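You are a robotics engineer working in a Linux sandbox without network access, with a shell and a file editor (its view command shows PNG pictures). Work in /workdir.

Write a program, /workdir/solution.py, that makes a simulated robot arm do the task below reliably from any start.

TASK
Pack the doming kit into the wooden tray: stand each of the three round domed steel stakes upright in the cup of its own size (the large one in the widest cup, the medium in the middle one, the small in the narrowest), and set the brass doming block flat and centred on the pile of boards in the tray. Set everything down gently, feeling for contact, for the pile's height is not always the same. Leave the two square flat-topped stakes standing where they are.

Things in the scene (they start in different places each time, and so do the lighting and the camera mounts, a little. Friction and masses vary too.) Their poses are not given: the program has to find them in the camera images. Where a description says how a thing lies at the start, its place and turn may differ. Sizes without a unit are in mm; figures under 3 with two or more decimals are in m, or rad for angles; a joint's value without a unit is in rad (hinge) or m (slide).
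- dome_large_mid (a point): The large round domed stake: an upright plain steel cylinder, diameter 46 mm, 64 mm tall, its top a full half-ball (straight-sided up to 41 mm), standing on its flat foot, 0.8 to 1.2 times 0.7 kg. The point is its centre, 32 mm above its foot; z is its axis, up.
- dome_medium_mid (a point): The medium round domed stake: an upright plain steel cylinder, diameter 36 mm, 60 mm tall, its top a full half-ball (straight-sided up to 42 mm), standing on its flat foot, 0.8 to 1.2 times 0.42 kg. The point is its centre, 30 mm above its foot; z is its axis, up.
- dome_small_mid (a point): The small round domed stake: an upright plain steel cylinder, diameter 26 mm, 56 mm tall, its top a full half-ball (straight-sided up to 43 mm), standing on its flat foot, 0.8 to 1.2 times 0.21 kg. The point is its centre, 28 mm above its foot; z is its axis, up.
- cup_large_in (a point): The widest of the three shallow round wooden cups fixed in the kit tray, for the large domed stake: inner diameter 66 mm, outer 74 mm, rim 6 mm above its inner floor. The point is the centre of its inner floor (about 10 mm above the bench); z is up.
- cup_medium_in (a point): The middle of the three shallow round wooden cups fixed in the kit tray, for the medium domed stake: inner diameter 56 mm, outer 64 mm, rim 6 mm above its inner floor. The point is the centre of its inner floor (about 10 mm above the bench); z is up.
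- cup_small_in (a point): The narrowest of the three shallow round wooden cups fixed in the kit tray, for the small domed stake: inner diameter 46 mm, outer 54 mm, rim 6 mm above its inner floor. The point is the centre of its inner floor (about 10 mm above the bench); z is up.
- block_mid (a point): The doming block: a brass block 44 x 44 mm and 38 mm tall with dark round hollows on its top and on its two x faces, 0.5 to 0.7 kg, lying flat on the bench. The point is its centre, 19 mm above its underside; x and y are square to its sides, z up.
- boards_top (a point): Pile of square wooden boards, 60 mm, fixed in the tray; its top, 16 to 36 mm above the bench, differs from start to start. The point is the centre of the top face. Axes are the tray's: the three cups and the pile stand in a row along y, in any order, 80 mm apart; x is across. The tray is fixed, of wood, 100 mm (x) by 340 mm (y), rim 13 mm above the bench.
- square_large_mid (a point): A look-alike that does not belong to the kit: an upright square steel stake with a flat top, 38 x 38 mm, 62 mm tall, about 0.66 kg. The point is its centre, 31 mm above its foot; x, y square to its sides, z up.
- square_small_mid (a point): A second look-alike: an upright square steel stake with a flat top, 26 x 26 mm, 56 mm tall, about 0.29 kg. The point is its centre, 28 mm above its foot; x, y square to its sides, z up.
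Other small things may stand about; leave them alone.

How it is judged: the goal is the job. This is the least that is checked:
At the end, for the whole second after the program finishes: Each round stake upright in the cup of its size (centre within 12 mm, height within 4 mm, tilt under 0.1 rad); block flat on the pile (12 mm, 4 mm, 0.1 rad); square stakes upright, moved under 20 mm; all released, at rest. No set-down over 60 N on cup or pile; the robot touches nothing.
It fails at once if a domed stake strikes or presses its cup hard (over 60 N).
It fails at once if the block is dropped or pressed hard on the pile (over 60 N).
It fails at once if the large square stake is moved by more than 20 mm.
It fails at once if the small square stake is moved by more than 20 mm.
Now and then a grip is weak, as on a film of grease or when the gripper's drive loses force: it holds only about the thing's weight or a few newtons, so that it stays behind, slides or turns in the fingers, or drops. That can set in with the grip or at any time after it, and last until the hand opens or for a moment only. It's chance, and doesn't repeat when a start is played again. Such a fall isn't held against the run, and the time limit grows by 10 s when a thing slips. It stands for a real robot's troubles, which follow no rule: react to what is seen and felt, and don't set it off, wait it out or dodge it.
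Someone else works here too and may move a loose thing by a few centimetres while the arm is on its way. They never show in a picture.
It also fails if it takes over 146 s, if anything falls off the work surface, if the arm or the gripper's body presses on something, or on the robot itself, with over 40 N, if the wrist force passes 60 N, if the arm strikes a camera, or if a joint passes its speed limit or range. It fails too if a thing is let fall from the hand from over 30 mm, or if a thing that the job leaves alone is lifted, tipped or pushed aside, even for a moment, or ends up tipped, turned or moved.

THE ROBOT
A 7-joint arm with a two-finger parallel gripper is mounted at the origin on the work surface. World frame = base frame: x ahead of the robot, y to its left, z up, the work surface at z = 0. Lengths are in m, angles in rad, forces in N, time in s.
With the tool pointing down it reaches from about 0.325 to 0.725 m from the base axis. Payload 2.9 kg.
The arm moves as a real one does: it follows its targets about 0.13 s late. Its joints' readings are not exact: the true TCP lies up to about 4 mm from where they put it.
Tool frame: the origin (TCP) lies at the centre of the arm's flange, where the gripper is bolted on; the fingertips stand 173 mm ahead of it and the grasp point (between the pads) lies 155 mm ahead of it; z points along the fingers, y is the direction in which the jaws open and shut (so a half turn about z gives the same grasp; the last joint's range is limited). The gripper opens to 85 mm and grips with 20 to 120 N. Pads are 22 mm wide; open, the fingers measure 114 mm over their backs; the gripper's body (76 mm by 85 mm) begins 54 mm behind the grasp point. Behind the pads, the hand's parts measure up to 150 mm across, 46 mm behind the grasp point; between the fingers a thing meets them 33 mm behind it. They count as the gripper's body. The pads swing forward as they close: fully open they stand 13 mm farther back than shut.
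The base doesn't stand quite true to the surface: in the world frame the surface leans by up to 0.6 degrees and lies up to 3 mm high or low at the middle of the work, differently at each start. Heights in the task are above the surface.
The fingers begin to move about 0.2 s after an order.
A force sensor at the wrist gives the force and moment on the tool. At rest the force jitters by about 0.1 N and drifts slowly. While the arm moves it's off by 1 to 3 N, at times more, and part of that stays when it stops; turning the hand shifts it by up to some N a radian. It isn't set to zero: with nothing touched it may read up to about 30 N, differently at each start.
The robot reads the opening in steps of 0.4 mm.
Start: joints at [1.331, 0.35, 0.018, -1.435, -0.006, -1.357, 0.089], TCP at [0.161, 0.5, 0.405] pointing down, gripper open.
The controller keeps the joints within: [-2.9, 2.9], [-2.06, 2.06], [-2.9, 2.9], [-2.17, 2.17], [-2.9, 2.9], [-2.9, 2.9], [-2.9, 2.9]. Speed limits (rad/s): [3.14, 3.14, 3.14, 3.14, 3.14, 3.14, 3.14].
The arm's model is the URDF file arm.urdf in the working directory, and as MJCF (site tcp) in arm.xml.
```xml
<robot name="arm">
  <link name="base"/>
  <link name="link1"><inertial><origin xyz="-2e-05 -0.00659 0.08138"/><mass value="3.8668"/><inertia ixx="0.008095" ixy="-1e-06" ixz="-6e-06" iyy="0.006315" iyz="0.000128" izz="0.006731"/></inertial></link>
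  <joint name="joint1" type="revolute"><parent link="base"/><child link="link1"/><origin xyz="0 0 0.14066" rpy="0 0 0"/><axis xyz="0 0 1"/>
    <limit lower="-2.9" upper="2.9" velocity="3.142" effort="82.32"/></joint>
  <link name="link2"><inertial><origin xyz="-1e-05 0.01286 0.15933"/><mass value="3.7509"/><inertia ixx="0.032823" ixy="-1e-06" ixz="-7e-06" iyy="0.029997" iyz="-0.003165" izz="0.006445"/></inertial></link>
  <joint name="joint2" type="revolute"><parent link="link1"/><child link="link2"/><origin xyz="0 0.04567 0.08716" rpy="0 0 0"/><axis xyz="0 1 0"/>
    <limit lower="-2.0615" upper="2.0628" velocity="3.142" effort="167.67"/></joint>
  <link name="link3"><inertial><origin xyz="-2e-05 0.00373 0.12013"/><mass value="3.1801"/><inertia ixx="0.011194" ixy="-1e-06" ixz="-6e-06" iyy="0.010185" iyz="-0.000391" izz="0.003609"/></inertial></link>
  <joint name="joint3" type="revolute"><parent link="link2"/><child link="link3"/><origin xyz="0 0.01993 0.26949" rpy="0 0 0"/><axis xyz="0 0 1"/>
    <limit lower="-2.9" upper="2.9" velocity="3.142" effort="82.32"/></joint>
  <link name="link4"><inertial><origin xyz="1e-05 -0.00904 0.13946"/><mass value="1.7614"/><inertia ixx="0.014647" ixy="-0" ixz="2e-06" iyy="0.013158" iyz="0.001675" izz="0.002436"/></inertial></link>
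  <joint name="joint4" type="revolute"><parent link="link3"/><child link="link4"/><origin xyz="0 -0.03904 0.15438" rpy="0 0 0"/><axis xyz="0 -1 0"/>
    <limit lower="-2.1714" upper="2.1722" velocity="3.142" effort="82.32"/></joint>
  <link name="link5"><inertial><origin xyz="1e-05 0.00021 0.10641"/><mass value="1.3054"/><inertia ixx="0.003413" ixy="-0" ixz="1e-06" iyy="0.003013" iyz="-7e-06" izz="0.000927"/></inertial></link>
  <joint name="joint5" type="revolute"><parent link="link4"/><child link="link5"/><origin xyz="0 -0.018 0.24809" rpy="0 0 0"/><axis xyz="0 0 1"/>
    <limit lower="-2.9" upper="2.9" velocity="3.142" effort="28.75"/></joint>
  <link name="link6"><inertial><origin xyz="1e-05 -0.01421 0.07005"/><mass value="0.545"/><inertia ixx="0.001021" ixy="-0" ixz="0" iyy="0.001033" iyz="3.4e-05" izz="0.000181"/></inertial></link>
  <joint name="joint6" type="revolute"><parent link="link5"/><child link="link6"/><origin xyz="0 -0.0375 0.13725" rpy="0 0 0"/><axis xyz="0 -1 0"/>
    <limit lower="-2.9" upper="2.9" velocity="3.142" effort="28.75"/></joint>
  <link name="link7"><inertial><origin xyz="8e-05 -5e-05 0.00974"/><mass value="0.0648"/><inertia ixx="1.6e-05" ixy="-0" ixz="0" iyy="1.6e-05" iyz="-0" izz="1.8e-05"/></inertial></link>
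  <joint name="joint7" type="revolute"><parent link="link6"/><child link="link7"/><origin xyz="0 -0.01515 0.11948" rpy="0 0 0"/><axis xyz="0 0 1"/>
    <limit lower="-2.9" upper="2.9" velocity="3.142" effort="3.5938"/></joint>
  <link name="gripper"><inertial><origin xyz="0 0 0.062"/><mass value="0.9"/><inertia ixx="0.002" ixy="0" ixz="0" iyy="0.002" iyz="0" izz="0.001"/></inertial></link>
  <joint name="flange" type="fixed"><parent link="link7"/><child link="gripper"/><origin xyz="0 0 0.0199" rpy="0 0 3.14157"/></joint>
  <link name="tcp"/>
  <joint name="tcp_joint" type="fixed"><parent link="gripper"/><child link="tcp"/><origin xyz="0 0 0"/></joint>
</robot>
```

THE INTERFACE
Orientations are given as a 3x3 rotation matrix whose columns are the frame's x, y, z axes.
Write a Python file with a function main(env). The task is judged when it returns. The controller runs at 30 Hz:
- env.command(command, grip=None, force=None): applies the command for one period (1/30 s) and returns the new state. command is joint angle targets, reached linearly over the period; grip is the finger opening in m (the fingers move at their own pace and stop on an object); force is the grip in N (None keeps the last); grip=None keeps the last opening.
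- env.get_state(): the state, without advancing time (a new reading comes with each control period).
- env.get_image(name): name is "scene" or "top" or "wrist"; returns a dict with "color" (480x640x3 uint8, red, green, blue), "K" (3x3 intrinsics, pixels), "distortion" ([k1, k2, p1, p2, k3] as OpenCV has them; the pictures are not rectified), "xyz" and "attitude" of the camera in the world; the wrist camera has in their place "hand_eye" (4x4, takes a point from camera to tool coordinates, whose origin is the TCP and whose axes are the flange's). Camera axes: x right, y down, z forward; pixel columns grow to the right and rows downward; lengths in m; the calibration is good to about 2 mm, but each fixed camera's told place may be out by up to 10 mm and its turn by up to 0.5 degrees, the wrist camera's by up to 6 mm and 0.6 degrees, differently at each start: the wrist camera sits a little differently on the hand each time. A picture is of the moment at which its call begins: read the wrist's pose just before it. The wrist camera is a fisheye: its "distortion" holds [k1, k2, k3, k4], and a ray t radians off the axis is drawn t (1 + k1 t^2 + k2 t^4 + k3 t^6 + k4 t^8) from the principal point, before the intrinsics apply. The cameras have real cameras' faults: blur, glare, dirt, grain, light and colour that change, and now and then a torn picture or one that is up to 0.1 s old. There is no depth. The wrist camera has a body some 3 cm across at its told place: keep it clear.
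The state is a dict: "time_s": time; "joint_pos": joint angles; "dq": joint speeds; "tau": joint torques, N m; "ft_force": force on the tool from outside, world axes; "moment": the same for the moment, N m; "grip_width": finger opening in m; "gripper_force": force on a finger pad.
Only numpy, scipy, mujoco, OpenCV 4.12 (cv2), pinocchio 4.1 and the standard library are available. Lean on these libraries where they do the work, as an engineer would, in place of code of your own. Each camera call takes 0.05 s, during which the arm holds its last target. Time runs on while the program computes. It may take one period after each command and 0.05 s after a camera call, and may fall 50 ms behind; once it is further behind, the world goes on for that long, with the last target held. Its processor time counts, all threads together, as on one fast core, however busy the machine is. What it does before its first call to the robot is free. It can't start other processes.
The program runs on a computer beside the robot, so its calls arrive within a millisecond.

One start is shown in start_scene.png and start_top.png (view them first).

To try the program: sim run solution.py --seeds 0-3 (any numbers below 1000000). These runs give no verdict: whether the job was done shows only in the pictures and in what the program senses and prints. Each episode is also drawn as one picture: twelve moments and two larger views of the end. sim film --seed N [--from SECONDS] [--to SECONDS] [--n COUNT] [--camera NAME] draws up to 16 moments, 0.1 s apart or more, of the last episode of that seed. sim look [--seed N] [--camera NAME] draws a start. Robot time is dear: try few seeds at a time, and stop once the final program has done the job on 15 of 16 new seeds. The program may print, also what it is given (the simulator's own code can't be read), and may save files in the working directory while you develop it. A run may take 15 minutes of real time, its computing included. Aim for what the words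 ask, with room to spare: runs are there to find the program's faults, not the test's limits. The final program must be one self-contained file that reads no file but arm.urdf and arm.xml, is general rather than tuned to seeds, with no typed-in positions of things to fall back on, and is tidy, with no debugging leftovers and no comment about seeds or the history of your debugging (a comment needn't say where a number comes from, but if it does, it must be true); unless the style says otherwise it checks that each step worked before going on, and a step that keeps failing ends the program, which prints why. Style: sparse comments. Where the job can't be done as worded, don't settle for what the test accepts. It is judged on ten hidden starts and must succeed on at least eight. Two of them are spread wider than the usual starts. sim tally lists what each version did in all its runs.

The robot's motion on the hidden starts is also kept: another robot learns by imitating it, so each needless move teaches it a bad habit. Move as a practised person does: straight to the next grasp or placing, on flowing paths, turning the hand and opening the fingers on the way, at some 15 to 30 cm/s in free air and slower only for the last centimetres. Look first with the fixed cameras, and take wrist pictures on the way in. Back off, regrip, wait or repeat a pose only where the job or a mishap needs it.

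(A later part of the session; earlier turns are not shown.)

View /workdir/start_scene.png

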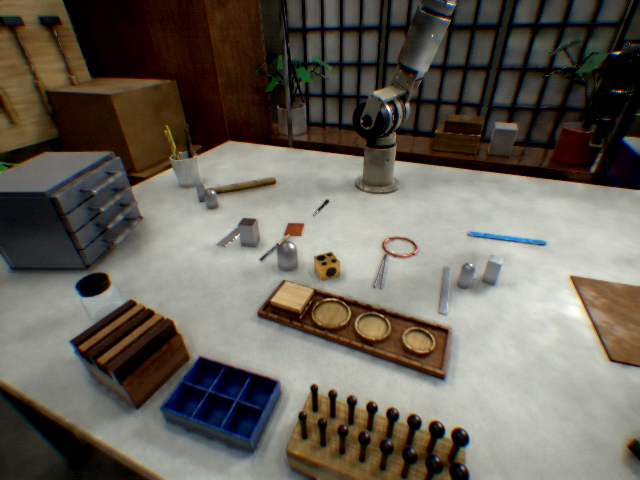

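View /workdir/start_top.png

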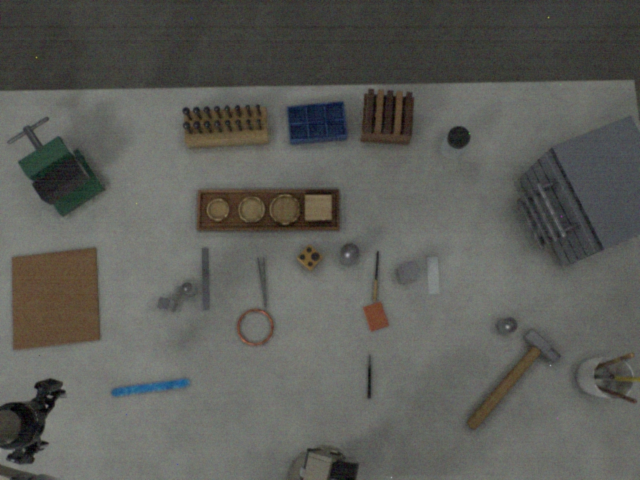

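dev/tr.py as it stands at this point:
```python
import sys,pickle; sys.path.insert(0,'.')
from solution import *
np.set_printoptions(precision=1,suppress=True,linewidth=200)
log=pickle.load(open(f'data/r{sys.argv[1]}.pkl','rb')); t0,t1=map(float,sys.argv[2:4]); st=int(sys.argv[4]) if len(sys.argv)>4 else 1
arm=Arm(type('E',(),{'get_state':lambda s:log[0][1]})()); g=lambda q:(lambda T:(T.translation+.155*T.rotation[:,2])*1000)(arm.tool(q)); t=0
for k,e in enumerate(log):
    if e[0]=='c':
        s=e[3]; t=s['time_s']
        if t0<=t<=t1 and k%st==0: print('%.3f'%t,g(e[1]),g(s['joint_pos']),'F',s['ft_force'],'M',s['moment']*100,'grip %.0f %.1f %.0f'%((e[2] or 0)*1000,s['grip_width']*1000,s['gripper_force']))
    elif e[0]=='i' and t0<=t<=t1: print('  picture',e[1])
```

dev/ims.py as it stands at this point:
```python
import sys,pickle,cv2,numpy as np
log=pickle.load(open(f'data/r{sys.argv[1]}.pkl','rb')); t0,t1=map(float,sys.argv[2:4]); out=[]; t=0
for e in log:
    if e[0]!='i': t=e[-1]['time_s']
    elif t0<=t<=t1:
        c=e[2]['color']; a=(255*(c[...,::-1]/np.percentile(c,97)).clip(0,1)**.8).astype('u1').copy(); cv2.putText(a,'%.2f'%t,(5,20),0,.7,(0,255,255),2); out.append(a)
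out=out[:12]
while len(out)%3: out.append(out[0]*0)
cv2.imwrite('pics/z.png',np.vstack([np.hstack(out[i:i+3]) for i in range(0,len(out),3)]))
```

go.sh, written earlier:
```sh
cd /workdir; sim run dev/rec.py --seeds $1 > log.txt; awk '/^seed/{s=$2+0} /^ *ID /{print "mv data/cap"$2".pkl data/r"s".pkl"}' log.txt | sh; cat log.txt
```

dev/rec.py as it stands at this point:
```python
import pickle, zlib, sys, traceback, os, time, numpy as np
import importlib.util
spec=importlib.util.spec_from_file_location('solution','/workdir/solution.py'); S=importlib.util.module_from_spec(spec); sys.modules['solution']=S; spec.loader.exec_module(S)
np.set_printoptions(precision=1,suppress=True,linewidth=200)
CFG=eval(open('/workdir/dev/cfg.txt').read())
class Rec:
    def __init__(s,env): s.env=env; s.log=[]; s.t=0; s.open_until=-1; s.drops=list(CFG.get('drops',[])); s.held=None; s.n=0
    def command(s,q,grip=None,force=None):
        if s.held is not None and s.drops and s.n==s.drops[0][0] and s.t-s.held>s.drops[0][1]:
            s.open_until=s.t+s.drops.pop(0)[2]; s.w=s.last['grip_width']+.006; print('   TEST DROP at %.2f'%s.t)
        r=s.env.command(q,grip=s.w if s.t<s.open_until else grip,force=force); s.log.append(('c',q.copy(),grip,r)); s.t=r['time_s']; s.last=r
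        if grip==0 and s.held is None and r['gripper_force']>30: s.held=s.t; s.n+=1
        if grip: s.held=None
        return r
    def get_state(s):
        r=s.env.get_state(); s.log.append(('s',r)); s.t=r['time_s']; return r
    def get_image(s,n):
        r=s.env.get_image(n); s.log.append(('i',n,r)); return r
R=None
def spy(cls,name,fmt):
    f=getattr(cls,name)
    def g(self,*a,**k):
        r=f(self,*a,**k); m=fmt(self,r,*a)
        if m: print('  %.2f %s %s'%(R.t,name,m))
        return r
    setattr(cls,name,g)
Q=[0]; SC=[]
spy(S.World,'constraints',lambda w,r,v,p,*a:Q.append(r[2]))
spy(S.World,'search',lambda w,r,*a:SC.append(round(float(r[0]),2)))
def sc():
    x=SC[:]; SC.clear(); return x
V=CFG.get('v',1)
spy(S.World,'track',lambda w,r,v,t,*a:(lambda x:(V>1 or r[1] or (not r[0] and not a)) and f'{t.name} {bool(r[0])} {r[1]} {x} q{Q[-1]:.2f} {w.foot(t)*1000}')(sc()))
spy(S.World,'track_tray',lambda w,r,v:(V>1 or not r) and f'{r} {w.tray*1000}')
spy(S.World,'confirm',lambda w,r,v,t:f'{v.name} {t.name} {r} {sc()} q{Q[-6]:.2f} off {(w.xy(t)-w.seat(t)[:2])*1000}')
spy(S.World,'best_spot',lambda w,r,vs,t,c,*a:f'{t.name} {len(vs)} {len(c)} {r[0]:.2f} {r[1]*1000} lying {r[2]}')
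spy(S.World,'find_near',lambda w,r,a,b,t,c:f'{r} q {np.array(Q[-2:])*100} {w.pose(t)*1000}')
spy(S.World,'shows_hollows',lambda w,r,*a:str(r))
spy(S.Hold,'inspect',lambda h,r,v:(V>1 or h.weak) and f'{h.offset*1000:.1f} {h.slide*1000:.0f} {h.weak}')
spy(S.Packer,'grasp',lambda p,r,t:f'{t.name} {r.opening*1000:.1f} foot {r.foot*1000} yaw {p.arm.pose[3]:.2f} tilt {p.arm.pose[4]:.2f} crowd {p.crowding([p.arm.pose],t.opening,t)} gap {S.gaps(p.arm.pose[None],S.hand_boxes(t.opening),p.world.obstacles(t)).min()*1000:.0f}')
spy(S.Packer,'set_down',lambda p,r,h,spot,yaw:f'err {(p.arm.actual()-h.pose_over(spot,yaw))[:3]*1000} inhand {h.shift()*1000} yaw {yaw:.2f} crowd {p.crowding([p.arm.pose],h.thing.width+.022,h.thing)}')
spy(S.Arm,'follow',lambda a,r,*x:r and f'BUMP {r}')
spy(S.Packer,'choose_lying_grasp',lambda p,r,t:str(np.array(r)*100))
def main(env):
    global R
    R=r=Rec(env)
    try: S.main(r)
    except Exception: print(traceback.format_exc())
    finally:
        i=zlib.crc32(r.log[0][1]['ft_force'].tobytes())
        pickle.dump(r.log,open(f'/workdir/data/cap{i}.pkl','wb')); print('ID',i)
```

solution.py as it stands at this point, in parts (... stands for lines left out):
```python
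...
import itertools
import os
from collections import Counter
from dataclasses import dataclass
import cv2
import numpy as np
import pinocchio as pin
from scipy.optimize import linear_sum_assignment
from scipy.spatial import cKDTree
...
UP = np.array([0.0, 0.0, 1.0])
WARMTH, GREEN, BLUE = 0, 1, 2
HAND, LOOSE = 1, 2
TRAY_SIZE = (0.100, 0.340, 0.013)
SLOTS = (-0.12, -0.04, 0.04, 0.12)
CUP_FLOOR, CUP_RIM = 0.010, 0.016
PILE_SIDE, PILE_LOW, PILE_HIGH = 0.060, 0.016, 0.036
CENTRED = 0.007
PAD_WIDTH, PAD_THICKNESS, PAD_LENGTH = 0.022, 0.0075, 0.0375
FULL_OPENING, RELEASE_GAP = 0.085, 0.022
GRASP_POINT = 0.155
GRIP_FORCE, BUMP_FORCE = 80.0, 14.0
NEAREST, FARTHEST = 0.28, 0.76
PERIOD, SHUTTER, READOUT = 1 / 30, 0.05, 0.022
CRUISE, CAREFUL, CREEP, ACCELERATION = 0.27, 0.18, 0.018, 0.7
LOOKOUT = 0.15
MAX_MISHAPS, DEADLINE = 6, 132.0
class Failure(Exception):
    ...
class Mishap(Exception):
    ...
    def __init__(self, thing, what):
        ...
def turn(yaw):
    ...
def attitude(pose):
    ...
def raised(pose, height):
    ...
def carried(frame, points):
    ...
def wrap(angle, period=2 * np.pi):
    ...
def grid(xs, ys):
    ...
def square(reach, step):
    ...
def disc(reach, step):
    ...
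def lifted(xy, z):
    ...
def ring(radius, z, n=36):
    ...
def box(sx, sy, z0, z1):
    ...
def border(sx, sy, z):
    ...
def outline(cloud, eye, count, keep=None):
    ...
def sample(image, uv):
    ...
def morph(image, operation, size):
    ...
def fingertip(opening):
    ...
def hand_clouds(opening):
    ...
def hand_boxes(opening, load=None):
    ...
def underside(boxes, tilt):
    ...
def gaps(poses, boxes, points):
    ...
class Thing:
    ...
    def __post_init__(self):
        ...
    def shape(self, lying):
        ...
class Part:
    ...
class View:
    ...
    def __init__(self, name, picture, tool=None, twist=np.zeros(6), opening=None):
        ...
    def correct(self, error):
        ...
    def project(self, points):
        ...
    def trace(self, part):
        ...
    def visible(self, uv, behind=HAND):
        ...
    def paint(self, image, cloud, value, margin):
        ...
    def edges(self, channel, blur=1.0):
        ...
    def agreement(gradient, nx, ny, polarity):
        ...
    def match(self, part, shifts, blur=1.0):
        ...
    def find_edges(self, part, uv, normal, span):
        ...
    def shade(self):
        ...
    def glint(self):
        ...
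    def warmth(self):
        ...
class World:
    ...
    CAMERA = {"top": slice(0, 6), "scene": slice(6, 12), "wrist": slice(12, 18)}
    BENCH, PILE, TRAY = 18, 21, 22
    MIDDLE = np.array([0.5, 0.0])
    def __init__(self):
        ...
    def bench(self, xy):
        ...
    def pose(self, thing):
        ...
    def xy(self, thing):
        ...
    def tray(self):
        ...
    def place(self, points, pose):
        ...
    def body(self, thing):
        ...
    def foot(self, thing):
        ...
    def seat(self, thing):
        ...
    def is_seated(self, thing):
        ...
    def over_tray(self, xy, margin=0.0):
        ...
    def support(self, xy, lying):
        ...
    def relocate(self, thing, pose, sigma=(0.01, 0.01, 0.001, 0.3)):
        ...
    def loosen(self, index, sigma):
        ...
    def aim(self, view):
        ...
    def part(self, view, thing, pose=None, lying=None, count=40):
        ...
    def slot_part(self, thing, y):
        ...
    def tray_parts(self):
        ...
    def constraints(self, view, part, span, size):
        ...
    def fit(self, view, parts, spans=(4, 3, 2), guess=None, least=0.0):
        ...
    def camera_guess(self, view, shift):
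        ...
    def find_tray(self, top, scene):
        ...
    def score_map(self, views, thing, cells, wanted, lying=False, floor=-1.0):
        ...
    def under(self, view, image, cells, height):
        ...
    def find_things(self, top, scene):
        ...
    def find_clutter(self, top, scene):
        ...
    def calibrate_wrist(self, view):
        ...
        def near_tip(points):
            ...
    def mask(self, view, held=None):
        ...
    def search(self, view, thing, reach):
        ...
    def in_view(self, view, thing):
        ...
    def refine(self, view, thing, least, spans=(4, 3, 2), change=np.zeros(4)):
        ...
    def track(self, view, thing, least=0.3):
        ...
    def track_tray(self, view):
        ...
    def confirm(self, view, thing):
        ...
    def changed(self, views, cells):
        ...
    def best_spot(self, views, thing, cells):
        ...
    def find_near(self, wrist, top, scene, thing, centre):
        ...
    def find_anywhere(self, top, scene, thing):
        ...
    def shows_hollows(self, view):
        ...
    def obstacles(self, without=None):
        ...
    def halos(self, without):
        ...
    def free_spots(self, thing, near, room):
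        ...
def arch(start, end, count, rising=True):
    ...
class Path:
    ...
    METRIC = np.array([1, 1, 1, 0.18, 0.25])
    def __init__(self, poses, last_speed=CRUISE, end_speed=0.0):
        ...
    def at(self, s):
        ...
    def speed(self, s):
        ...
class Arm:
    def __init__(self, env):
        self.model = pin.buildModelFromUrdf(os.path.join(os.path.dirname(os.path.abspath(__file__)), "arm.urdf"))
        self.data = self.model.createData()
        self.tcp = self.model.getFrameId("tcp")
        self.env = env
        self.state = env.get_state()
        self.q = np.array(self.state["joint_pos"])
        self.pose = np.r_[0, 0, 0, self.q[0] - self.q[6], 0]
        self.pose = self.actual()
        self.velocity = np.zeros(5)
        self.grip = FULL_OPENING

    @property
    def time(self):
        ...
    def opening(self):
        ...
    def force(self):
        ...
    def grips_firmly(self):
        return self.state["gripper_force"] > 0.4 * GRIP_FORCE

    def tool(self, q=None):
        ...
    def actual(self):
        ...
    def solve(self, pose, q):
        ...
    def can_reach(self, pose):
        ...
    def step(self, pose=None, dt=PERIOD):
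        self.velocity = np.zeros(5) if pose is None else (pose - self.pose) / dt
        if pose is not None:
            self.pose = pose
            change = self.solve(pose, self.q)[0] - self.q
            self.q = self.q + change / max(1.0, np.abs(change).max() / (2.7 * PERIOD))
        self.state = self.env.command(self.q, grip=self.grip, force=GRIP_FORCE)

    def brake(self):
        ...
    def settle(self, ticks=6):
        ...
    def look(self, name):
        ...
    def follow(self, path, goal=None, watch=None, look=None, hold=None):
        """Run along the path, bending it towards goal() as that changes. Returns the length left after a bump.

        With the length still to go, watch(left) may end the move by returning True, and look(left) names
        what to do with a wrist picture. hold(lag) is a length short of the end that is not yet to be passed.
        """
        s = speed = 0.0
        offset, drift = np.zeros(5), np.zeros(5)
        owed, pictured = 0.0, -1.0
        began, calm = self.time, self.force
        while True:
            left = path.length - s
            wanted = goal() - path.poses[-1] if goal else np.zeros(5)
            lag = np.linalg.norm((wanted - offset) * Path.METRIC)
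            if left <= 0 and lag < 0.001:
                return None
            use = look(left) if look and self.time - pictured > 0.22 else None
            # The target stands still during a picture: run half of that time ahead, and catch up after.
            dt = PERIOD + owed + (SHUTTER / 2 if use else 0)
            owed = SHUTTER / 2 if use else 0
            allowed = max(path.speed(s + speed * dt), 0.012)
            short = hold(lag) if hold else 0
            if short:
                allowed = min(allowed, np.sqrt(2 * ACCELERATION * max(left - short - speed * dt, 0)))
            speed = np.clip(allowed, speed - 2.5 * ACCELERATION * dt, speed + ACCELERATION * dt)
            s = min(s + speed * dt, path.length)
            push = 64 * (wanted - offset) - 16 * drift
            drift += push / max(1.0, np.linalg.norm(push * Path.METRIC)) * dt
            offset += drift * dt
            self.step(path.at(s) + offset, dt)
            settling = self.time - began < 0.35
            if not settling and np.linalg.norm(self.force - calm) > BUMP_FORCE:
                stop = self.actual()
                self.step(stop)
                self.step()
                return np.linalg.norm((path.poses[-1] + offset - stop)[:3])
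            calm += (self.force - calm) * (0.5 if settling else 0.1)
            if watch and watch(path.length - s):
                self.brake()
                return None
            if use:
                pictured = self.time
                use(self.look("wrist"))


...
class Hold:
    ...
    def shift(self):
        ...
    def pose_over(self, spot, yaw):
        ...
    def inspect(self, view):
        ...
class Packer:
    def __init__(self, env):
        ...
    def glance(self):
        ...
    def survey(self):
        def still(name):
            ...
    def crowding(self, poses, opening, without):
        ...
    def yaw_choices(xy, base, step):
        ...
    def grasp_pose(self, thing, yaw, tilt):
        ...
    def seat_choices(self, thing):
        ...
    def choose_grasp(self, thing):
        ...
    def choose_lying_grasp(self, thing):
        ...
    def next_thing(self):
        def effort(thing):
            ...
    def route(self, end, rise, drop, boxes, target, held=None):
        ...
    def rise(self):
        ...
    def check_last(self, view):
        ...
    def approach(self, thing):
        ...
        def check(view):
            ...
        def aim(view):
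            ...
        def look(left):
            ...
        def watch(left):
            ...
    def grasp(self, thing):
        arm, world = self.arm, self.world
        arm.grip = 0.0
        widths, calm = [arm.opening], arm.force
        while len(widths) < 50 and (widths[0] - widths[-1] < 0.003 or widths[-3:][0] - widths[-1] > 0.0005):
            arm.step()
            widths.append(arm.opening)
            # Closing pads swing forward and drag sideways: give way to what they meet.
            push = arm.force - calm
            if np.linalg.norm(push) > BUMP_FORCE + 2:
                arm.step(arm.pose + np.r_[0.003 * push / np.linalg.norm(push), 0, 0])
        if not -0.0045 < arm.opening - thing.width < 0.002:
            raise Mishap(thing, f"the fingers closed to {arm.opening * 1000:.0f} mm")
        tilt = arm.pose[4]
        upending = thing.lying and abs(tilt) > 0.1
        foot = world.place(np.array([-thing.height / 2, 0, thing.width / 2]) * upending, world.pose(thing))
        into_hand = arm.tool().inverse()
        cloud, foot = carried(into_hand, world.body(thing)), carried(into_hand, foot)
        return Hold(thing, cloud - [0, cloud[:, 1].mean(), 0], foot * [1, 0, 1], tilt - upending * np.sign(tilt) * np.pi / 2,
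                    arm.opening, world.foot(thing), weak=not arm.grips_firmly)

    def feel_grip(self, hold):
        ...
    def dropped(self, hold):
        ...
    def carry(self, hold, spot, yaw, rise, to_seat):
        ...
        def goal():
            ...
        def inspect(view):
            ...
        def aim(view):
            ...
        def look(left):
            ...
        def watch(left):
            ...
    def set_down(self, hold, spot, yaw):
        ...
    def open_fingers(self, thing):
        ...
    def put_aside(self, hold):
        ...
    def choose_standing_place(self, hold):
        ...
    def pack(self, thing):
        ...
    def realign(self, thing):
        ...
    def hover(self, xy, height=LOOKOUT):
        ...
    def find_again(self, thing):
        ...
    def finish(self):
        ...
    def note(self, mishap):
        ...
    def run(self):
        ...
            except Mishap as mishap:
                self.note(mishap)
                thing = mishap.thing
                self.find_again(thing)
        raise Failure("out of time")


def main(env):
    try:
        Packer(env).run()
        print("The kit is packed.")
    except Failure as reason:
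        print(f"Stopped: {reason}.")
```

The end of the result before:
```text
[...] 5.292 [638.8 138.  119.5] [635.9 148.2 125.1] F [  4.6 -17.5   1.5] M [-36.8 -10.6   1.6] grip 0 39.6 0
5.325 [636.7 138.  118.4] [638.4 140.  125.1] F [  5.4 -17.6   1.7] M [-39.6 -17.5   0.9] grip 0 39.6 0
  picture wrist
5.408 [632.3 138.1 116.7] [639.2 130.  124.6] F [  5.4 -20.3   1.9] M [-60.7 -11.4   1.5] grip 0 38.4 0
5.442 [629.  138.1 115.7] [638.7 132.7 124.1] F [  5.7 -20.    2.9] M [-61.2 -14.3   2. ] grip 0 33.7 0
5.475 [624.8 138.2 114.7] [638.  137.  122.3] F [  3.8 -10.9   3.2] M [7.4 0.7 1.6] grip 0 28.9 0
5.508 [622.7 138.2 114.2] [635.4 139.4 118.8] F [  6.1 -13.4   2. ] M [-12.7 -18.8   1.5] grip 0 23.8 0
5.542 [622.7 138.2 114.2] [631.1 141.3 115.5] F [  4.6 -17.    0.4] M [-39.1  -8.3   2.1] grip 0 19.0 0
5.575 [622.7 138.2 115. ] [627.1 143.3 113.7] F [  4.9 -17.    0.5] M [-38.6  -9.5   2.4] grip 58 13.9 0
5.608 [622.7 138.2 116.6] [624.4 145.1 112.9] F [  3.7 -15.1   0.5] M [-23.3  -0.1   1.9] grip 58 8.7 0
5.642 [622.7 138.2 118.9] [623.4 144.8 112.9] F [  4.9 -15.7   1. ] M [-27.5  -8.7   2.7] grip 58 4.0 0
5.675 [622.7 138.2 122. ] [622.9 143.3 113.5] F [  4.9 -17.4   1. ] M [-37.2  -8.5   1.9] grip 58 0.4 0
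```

```bash
cd /workdir; python dev/tr.py 6 3.3 4.15 | cut -c1-140; python dev/ims.py 6 3.3 6.3; sed -n 1,30p solution.py | head -50; awk 'length>120' solution.py | wc -l; grep -c '^$' solution.py
```

View /workdir/pics/z.png

```text
3.317 [338.9 368.2  35.5] [337.1 370.7  35.9] F [-9.4 24.2  3.6] M [59.8 11.8 21.8] grip 0 27.7 0
3.350 [338.9 368.2  35.5] [337.6 370.5  36.3] F [-11.1  25.5   5.6] M [77.7 53.4 20.9] grip 0 23.4 70
3.383 [338.9 368.2  35.5] [337.9 370.4  36.2] F [-9.4 23.7  7.8] M [52.6 20.  21.4] grip 0 23.4 80
3.417 [338.9 368.2  35.5] [337.9 370.4  36.2] F [-10.6  25.1   9.2] M [85.7 47.5 20.7] grip 0 23.4 80
3.450 [338.9 368.2  37.9] [338.  370.3  36.2] F [-10.8  25.1  12.6] M [82.  59.8 20.9] grip 0 23.4 80
  picture wrist
3.533 [339.  368.5  42.7] [338.1 370.1  36.1] F [-10.6  24.7   9.4] M [80.  51.4 19.4] grip 0 23.4 80
3.567 [339.  368.6  46.2] [338.1 370.1  36.1] F [-10.1  24.6   9.1] M [80.3 41.1 19.8] grip 0 23.4 80
3.600 [339.1 368.8  50.5] [337.7 369.5  36.1] F [-8.5 25.3  1.3] M [77.9 12.3 19.6] grip 0 24.2 31
3.633 [339.1 368.9  52.6] [336.4 367.7  36.9] F [-10.   23.6  -0.6] M [61.7 22.5 19. ] grip 0 23.4 69
3.667 [339.1 368.9  52.6] [335.4 366.   39. ] F [-10.2  23.7  -1.2] M [60.5 22.4 18.3] grip 0 23.4 82
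3.700 [339.3 369.4  52.1] [335.1 365.2  41.7] F [-10.7  23.    0.1] M [53.4 29.6 19.3] grip 0 23.4 82
3.733 [339.6 370.5  51.1] [335.9 365.9  44.3] F [-9.4 23.6  1. ] M [61.9 21.9 19.1] grip 0 23.4 82
3.767 [339.7 371.   50.7] [336.7 366.8  46.3] F [-9.7 23.6  1.7] M [62.7 20.2 19.2] grip 0 23.4 82
3.800 [339.9 371.5  50.2] [337.4 367.8  47.3] F [-9.4 24.2  1.2] M [63.7 20.7 18.8] grip 0 23.4 82
3.833 [339.9 371.5  49.6] [337.8 368.6  47.8] F [-9.6 23.9  0.4] M [64.6 21.2 18.8] grip 0 23.4 82
3.867 [339.9 371.5  49. ] [338.1 369.3  48.1] F [-9.7 24.  -0.2] M [64.3 24.5 19.1] grip 0 23.4 82
3.900 [339.9 371.5  48.4] [338.5 369.9  48.5] F [-9.5 24.3  0.6] M [65.9 22.1 19.8] grip 0 23.4 82
3.933 [339.9 371.5  47.8] [338.8 370.3  48.6] F [-9.2 24.3  0.2] M [65.5 22.  20.2] grip 0 23.4 82
3.967 [339.9 371.5  47.2] [338.9 370.5  48.7] F [-9.5 24.4  0.3] M [65.6 21.6 20. ] grip 0 23.4 82
4.000 [339.9 371.5  46.6] [339.  370.5  48.7] F [-9.5 24.1  0.5] M [64.6 22.6 20.4] grip 0 23.4 82
4.033 [339.9 371.5  46. ] [339.  370.4  48.7] F [-9.7 23.8  0.2] M [62.4 24.  19.7] grip 0 23.4 82
4.067 [339.9 371.5  45.4] [339.1 370.5  48.7] F [-9.8 23.8  0.3] M [61.4 23.9 20.1] grip 0 23.4 82
4.100 [339.9 371.5  44.8] [339.5 370.9  48.7] F [-9.7 23.7  0.3] M [62.  23.3 20.2] grip 0 23.4 82
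4.133 [339.9 371.5  44.2] [339.9 371.4  48.6] F [-9.6 24.   0.7] M [62.7 22.7 20.8] grip 0 23.4 82
"""Pack the doming kit: three domed stakes into their cups, the brass block onto the pile.

Things are found by matching their silhouettes to edges in the pictures, first from the two fixed
cameras and then from the wrist on the way in. One filter holds their poses and the cameras' errors.
A hand pose is (x, y, z of the grasp point, yaw, tilt from pointing straight down).
"""
import itertools
import os
from collections import Counter
from dataclasses import dataclass

import cv2
import numpy as np
import pinocchio as pin
from scipy.optimize import linear_sum_assignment
from scipy.spatial import cKDTree

cv2.setNumThreads(1)

UP = np.array([0.0, 0.0, 1.0])
WARMTH, GREEN, BLUE = 0, 1, 2
HAND, LOOSE = 1, 2

TRAY_SIZE = (0.100, 0.340, 0.013)
SLOTS = (-0.12, -0.04, 0.04, 0.12)
CUP_FLOOR, CUP_RIM = 0.010, 0.016
PILE_SIDE, PILE_LOW, PILE_HIGH = 0.060, 0.016, 0.036
CENTRED = 0.007

PAD_WIDTH, PAD_THICKNESS, PAD_LENGTH = 0.022, 0.0075, 0.0375
2
195
```

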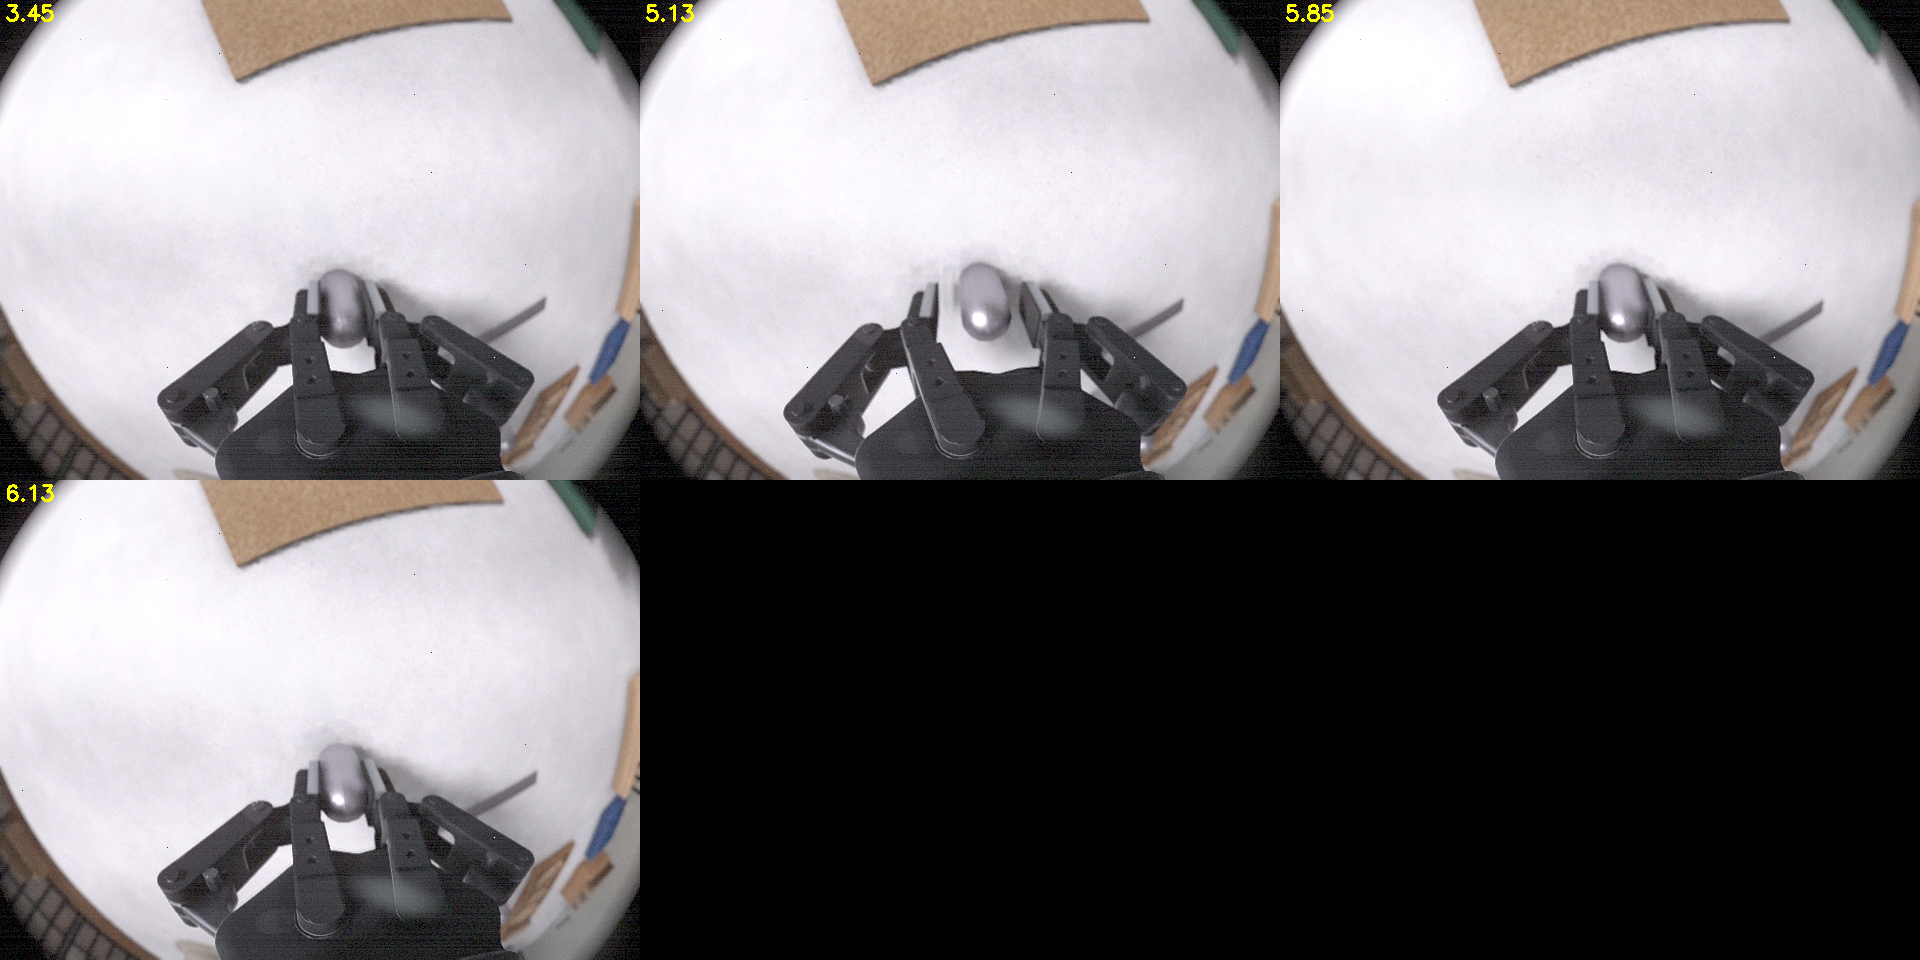

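```bash
cd /workdir; python - <<'E'
s=open('solution.py').read()
def rep(a,b,n=1):
    global s
    assert s.count(a)==n,(a,s.count(a))
    s=s.replace(a,b)
rep("        arm.grip = 0.0\n","        # Not ordered shut, so that fingers which lose the thing do not ride up and press on its dome.\n        arm.grip = thing.width - 0.009\n")
rep("BUMP_FORCE + 2:","1.7 * BUMP_FORCE:")
rep('''                stop = self.actual()
                self.step(stop)
                self.step()
                return np.linalg.norm((path.poses[-1] + offset - stop)[:3])
''','''                stop = self.actual()
                if (self.pose - stop)[:3] @ (self.force - calm) < 0:
                    self.step(stop)
                self.step()
                return np.linalg.norm((path.poses[-1] + offset - stop)[:3])
''')
rep('''        return self.state["gripper_force"] > 0.4 * GRIP_FORCE''','''        return max(self.squeezes) > 0.4 * GRIP_FORCE''')
rep('''grip=self.grip, force=GRIP_FORCE)
''','''grip=self.grip, force=GRIP_FORCE)
        self.squeezes.append(self.state["gripper_force"])
''')
rep("        self.grip = FULL_OPENING\n","        self.grip = FULL_OPENING\n        self.squeezes = deque([0.0], 3)\n")
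rep("import Counter","import Counter, deque")
open('solution.py','w').write(s)
s=open('dev/rec.py').read()
rep("lambda w,r,a,b,t,c:","lambda w,r,a,b,b2,t,c:")
rep("if grip==0 and s.held","if s.t<s.open_until+.3: r=dict(r,grip_width=min(r['grip_width'],s.w-.006) if s.t<s.open_until+.02 else s.w-.012)\n        if s.held")
rep("if grip: s.held=None","if r['gripper_force']<1: s.held=None")
rep("def main(env):","""TIP=dict(CFG.get('tip',{}))
carry0=S.Packer.carry
def carry(p,hold,spot,yaw,rise,to_seat):
    t=hold.thing
    if to_seat and t.name[:3] in TIP:
        d=TIP.pop(t.name[:3]); w=p.world; xy=w.free_spots(t,p.arm.pose[:2],.07)[0]; sp=S.lifted(xy,w.bench(xy)+.7*t.width/2+.002)
        b=np.arctan2(xy[1],xy[0]); hold.tilt=np.sign(d)*(.62 if t.width<.03 else .85); y=b+abs(d)
        end=hold.pose_over(sp,y); print('   TEST TIP',t.name,xy*1000,'reach',p.arm.can_reach(end))
        p.arm.follow(S.Path(p.route(end,.04,.02,S.hand_boxes(t.width,hold.cloud),t,t))); p.arm.settle(); p.arm.grip=.085; p.arm.settle(20)
        p.clear_height=.12; raise S.Mishap(t,'TEST tipped')
    return carry0(p,hold,spot,yaw,rise,to_seat)
S.Packer.carry=carry
def main(env):""")
open('dev/rec.py','w').write(s)
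E
echo "{'v':1,'tip':{'sma':1.5,'med':-1.0,'lar':-1.9}}" > dev/cfg.txt; time sh dev/go.sh 10-11
```

```text
seed 10: stopped at 73.73 s: the program stopped with an error, or used up its computing time (73.73 s, 3.68 s of it while the program computed)
  peaks (forces smoothed over 0.04 s; joint_speed as a share of its limit): {'wrist_N': 16.2, 'joint_speed': 0.47}
  printed:
    Traceback (most recent call last):
      File "/workdir/dev/rec.py", line 64, in main
        pickle.dump(r.log,open(f'/workdir/data/cap{i}.pkl','wb')); print('ID',i)
        ~~~~~~~~~~~^^^^^^^^^^^^^^^^^^^^^^^^^^^^^^^^^^^^^^^^^^^^^^
    OSError: [Errno 27] File too large
      4.10 grasp large stake 43.6 foot [ -3.8  -0.  194. ] yaw 1.53 tilt 0.00 crowd [1.3] gap 77
       TEST TIP large stake [359.8 240.4] reach True
    7.5 s, large stake: TEST tipped
      9.85 best_spot large stake 3 35 0.34 [ 411.1  212.1    0.  5497.8] lying True
      9.85 best_spot large stake 3 101 0.34 [ 411.1  212.1    0.  5497.8] lying True
      9.85 find_near True q [41.6 40. ] [ 410.4  211.    -0.1 5477.9]
      10.40 best_spot large stake 3 35 0.35 [ 410.4  211.     0.  5497.8] lying True
      10.40 best_spot large stake 3 101 0.34 [ 410.4  211.     0.  5497.8] lying True
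      10.40 find_near True q [47.6 44.6] [ 410.3  210.6   -0.2 5514.2]
      10.40 choose_lying_grasp [237.3 -79.  341. ]
      12.22 track small square stake True True [0.36, 0.5] q0.55 [443.2 296.8   2.1]
      13.38 grasp large stake 44.4 foot [ 14.5  -0.  179.5] yaw 2.40 tilt -0.79 crowd [3.4] gap 23
      17.62 set_down err [ 1.  -0.5  1.1] inhand [0. 0. 0.] yaw 2.31 crowd [0.]
      18.47 track small square stake True True [0.07, 0.48] q0.62 [445.7 319.2   0.7]
      20.42 grasp large stake 43.6 foot [ -0.3  -0.  193.6] yaw 2.31 tilt 0.00 crowd [0.] gap 40
      24.17 set_down err [ 1.1 -0.5 -1.5] inhand [-0.5  0.   0. ] yaw 2.25 crowd [0.]
      24.58 confirm wrist large stake True [0.38] q0.30 off [0.4 0.6]
      26.67 grasp small stake 23.0 foot [  0.6  -0.  191.6] yaw 2.25 tilt 0.00 crowd [0.2] gap 20
       TEST TIP small stake [497.2 -91. ] reach True
    29.6 s, small stake: TEST tipped
      31.65 best_spot small stake 3 35 0.29 [ 508.3  -49.9    0.  1178.1] lying True
      31.65 best_spot small stake 3 101 0.29 [ 508.3  -49.9    0.  1178.1] lying True
      31.65 find_near False q [65.8 64.4] [527.2 -91.   -0.1 -58.9]
      31.65 best_spot small stake 2 175 0.30 [ 528.    -4.     0.  1570.8] lying True
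      33.51 best_spot small stake 3 35 0.34 [ 507.   -49.     0.  1178.1] lying True
      33.51 best_spot small stake 3 101 0.34 [ 507.   -49.     0.  1178.1] lying True
      33.51 find_near True q [66.2 46.3] [ 506.9  -49.2    0.2 1308.1]
      34.16 best_spot small stake 3 35 0.34 [ 506.9  -49.2    0.  1178.1] lying True
      34.16 best_spot small stake 3 101 0.34 [ 506.9  -49.2    0.  1178.1] lying True
      34.16 find_near True q [67.4 46. ] [ 506.9  -49.2    0.2 1309.1]
      34.16 choose_lying_grasp [130.9  55.   50.3]
      36.90 grasp small stake 22.6 foot [-17.5  -0.  181. ] yaw 1.31 tilt 0.55 crowd [0.] gap 23
      40.83 set_down err [0.1 1.7 2.9] inhand [0. 0. 0.] yaw 1.14 crowd [0.]
      43.92 grasp small stake 23.4 foot [ -0.1  -0.  191.5] yaw 1.40 tilt 0.00 crowd [0.] gap 22
      46.63 set_down err [-0.3 -0.2 -0.7] inhand [-1.  0.  0.] yaw 1.46 crowd [0.]
      47.05 confirm wrist small stake True [0.51] q0.40 off [ 0.5 -0.6]
      49.22 grasp medium stake 34.1 foot [ -0.4  -0.  191.7] yaw 1.46 tilt 0.00 crowd [0.] gap 98
       TEST TIP medium stake [476.   43.3] reach True
    52.1 s, medium stake: TEST tipped
      54.53 best_spot medium stake 3 35 0.43 [ 457.4    4.1    0.  4319.7] lying True
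      54.53 find_near True q [59.  56.1] [ 456.8    3.8   -0.  4240.8]
      54.86 best_spot medium stake 3 35 0.43 [ 456.8    3.8    0.  4319.7] lying True
      54.86 find_near True q [57.3 56.4] [ 456.8    3.7   -0.  4240.7]
      54.86 choose_lying_grasp [109.9 -79.    0.3]
      57.62 grasp medium stake 34.1 foot [ 15.    0.  178.8] yaw 1.10 tilt -0.79 crowd [0.] gap 85
      61.58 set_down err [ 0.1 -0.9  1.8] inhand [0. 0. 0.] yaw 1.05 crowd [0.]
      64.35 grasp medium stake 34.1 foot [ -0.4  -0.  191.7] yaw 1.05 tilt 0.00 crowd [0.] gap 80
      67.13 set_down err [ 1.4  0.7 -2.7] inhand [0. 0. 0.] yaw 0.94 crowd [0.]
      67.55 confirm wrist medium stake True [0.46] q0.52 off [2.7 2.9]
      69.83 grasp block 42.8 foot [  0.3  -0.  184.9] yaw 1.61 tilt 0.00 crowd [0.] gap 107
      72.98 set_down err [ 1.9  2.1 -3.5] inhand [-2.5  0.   0. ] yaw 1.46 crowd [0.8]
      73.73 confirm wrist large stake True [0.65] q0.65 off [-0.4  2.4]
      73.73 confirm wrist medium stake True [0.44] q0.40 off [3.  2.4]
      73.73 confirm wrist small stake True [0.42] q0.42 off [0.1 3.7]
      73.73 confirm wrist block True [0.55] q0.66 off [2.3 6.3]
    The kit is packed.
seed 11: stopped at 75.47 s: the program stopped with an error, or used up its computing time (75.47 s, 2.43 s of it while the program computed)
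  peaks (forces smoothed over 0.04 s; joint_speed as a share of its limit): {'wrist_N': 11.26, 'joint_speed': 0.43}
  printed:
    Traceback (most recent call last):
      File "/workdir/dev/rec.py", line 64, in main
        pickle.dump(r.log,open(f'/workdir/data/cap{i}.pkl','wb')); print('ID',i)
        ~~~~~~~~~~~^^^^^^^^^^^^^^^^^^^^^^^^^^^^^^^^^^^^^^^^^^^^^^
    OSError: [Errno 27] File too large
      4.15 grasp block 42.8 foot [ -0.1  -0.  184.8] yaw 1.36 tilt 0.00 crowd [0.] gap 92
      4.97 track_tray False [ 612.1  -89.1    0.3 -139.1]
      5.25 track_tray False [ 612.1  -89.1    0.3 -139.1]
      6.90 set_down err [ 0.5 -0.8 -0.1] inhand [0.5 0.  0. ] yaw 1.43 crowd [0.]
      7.32 confirm wrist block True [0.4] q0.48 off [ 1.2 -1.7]
      9.13 grasp medium stake 33.7 foot [  1.6   0.  191.8] yaw 2.22 tilt 0.00 crowd [0.7] gap 16
       TEST TIP medium stake [488.8  80. ] reach True
    12.4 s, medium stake: TEST tipped
      14.82 best_spot medium stake 3 35 0.48 [ 471.5   41.7    0.  4319.7] lying True
      14.82 find_near True q [69.  52.9] [ 472.8   42.     0.4 4305.3]
      15.10 best_spot medium stake 3 35 0.52 [ 472.8   42.     0.  4319.7] lying True
      15.10 find_near True q [69.4 53.1] [ 472.9   41.9    0.3 4306.9]
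      15.10 choose_lying_grasp [116.5  -0.  570.7]
      17.01 grasp medium stake 33.3 foot [ -5.2  -0.  182.5] yaw 1.16 tilt 0.00 crowd [1.8] gap 45
      19.34 set_down err [ 0.4  0.1 -0. ] inhand [0. 0. 0.] yaw 1.73 crowd [0.]
      19.34 choose_lying_grasp [173.5 -79.  240.7]
      22.18 grasp medium stake 33.7 foot [ 14.4  -0.  179.2] yaw 1.73 tilt -0.79 crowd [2.4] gap 11
      26.31 set_down err [ 0.4 -0.8 -1.3] inhand [0. 0. 0.] yaw 1.74 crowd [0.]
      29.07 grasp medium stake 33.7 foot [  1.   -0.  191.6] yaw 1.74 tilt 0.00 crowd [0.] gap 59
      32.02 set_down err [ 0.8 -0.4 -2.7] inhand [-0.5  0.   0. ] yaw 1.69 crowd [0.1]
      32.44 confirm wrist medium stake True [0.41] q0.35 off [0.7 1.6]
      34.23 grasp small stake 23.0 foot [  1.2  -0.  191.6] yaw 1.43 tilt 0.00 crowd [0.] gap 19
       TEST TIP small stake [478.1  47.9] reach True
    37.1 s, small stake: TEST tipped
      39.14 best_spot small stake 3 35 0.34 [ 474.5   86.1    0.  1570.8] lying True
      39.14 best_spot small stake 3 101 0.34 [ 474.5   86.1    0.  1570.8] lying True
      39.14 find_near True q [49.1 52.9] [ 475.4   84.6   -0.2 1611.2]
      39.84 best_spot small stake 3 35 0.36 [ 475.4   84.6    0.  1570.8] lying True
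      39.84 best_spot small stake 3 101 0.36 [ 475.4   84.6    0.  1570.8] lying True
      39.84 find_near True q [50.3 52.9] [ 475.5   84.6   -0.2 1610.1]
      39.84 choose_lying_grasp [161.   79.    0.3]
      42.98 grasp small stake 22.6 foot [-13.7  -0.  185.9] yaw 1.61 tilt 0.79 crowd [0.] gap 59
      46.98 set_down err [ 0.5 -1.1  1. ] inhand [0. 0. 0.] yaw 1.75 crowd [0.]
      49.66 grasp small stake 23.4 foot [  1.6  -0.  191.5] yaw 1.75 tilt 0.00 crowd [0.] gap 64
      52.74 set_down err [-0.2 -0.1 -0.8] inhand [-1.  0.  0.] yaw 1.69 crowd [0.]
      53.16 confirm wrist small stake True [0.47] q0.41 off [-0.5  0.3]
      55.41 grasp large stake 43.6 foot [  0.7  -0.  193.8] yaw 1.69 tilt 0.00 crowd [0.] gap 21
       TEST TIP large stake [ 361.2 -238.7] reach True
    58.3 s, large stake: TEST tipped
      60.73 best_spot large stake 3 35 0.40 [ 344.7 -294.4    0.  4319.7] lying True
      60.73 find_near True q [68.8 56.9] [ 345.7 -295.1    0.2 4469.2]
      60.98 best_spot large stake 3 35 0.42 [ 345.7 -295.1    0.  4319.7] lying True
      60.98 find_near True q [68.4 58.5] [ 345.6 -295.2    0.2 4469.9]
      60.98 choose_lying_grasp [132.8 -79.  173.9]
      63.69 grasp large stake 43.6 foot [ 13.7  -0.  178.5] yaw 1.33 tilt -0.79 crowd [2.4] gap 11
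      67.92 set_down err [ 3.5 -2.1 -0.1] inhand [0. 0. 0.] yaw 1.06 crowd [0.]
      70.78 grasp large stake 43.6 foot [  0.2  -0.  193.6] yaw 1.06 tilt 0.00 crowd [0.] gap 63
      74.53 set_down err [ 0.2  0.3 -1.6] inhand [-1.5  0.   0. ] yaw 1.17 crowd [0.]
      75.34 confirm wrist large stake True [0.51] q0.52 off [0.4 1.2]
      75.34 confirm wrist medium stake True [0.43] q0.43 off [0.7 1.4]
      75.34 confirm wrist block True [0.48] q0.57 off [2.2 0.8]
      75.47 confirm scene small stake True [0.36] q0.39 off [-0.8  0.5]
    The kit is packed.
seed 10 drawn, picture: /workdir/pics/film_32_10.png
seed 11 drawn, picture: /workdir/pics/film_32_11.png
2 run

real	3m12.680s
user	0m0.037s
sys	0m0.021s
```

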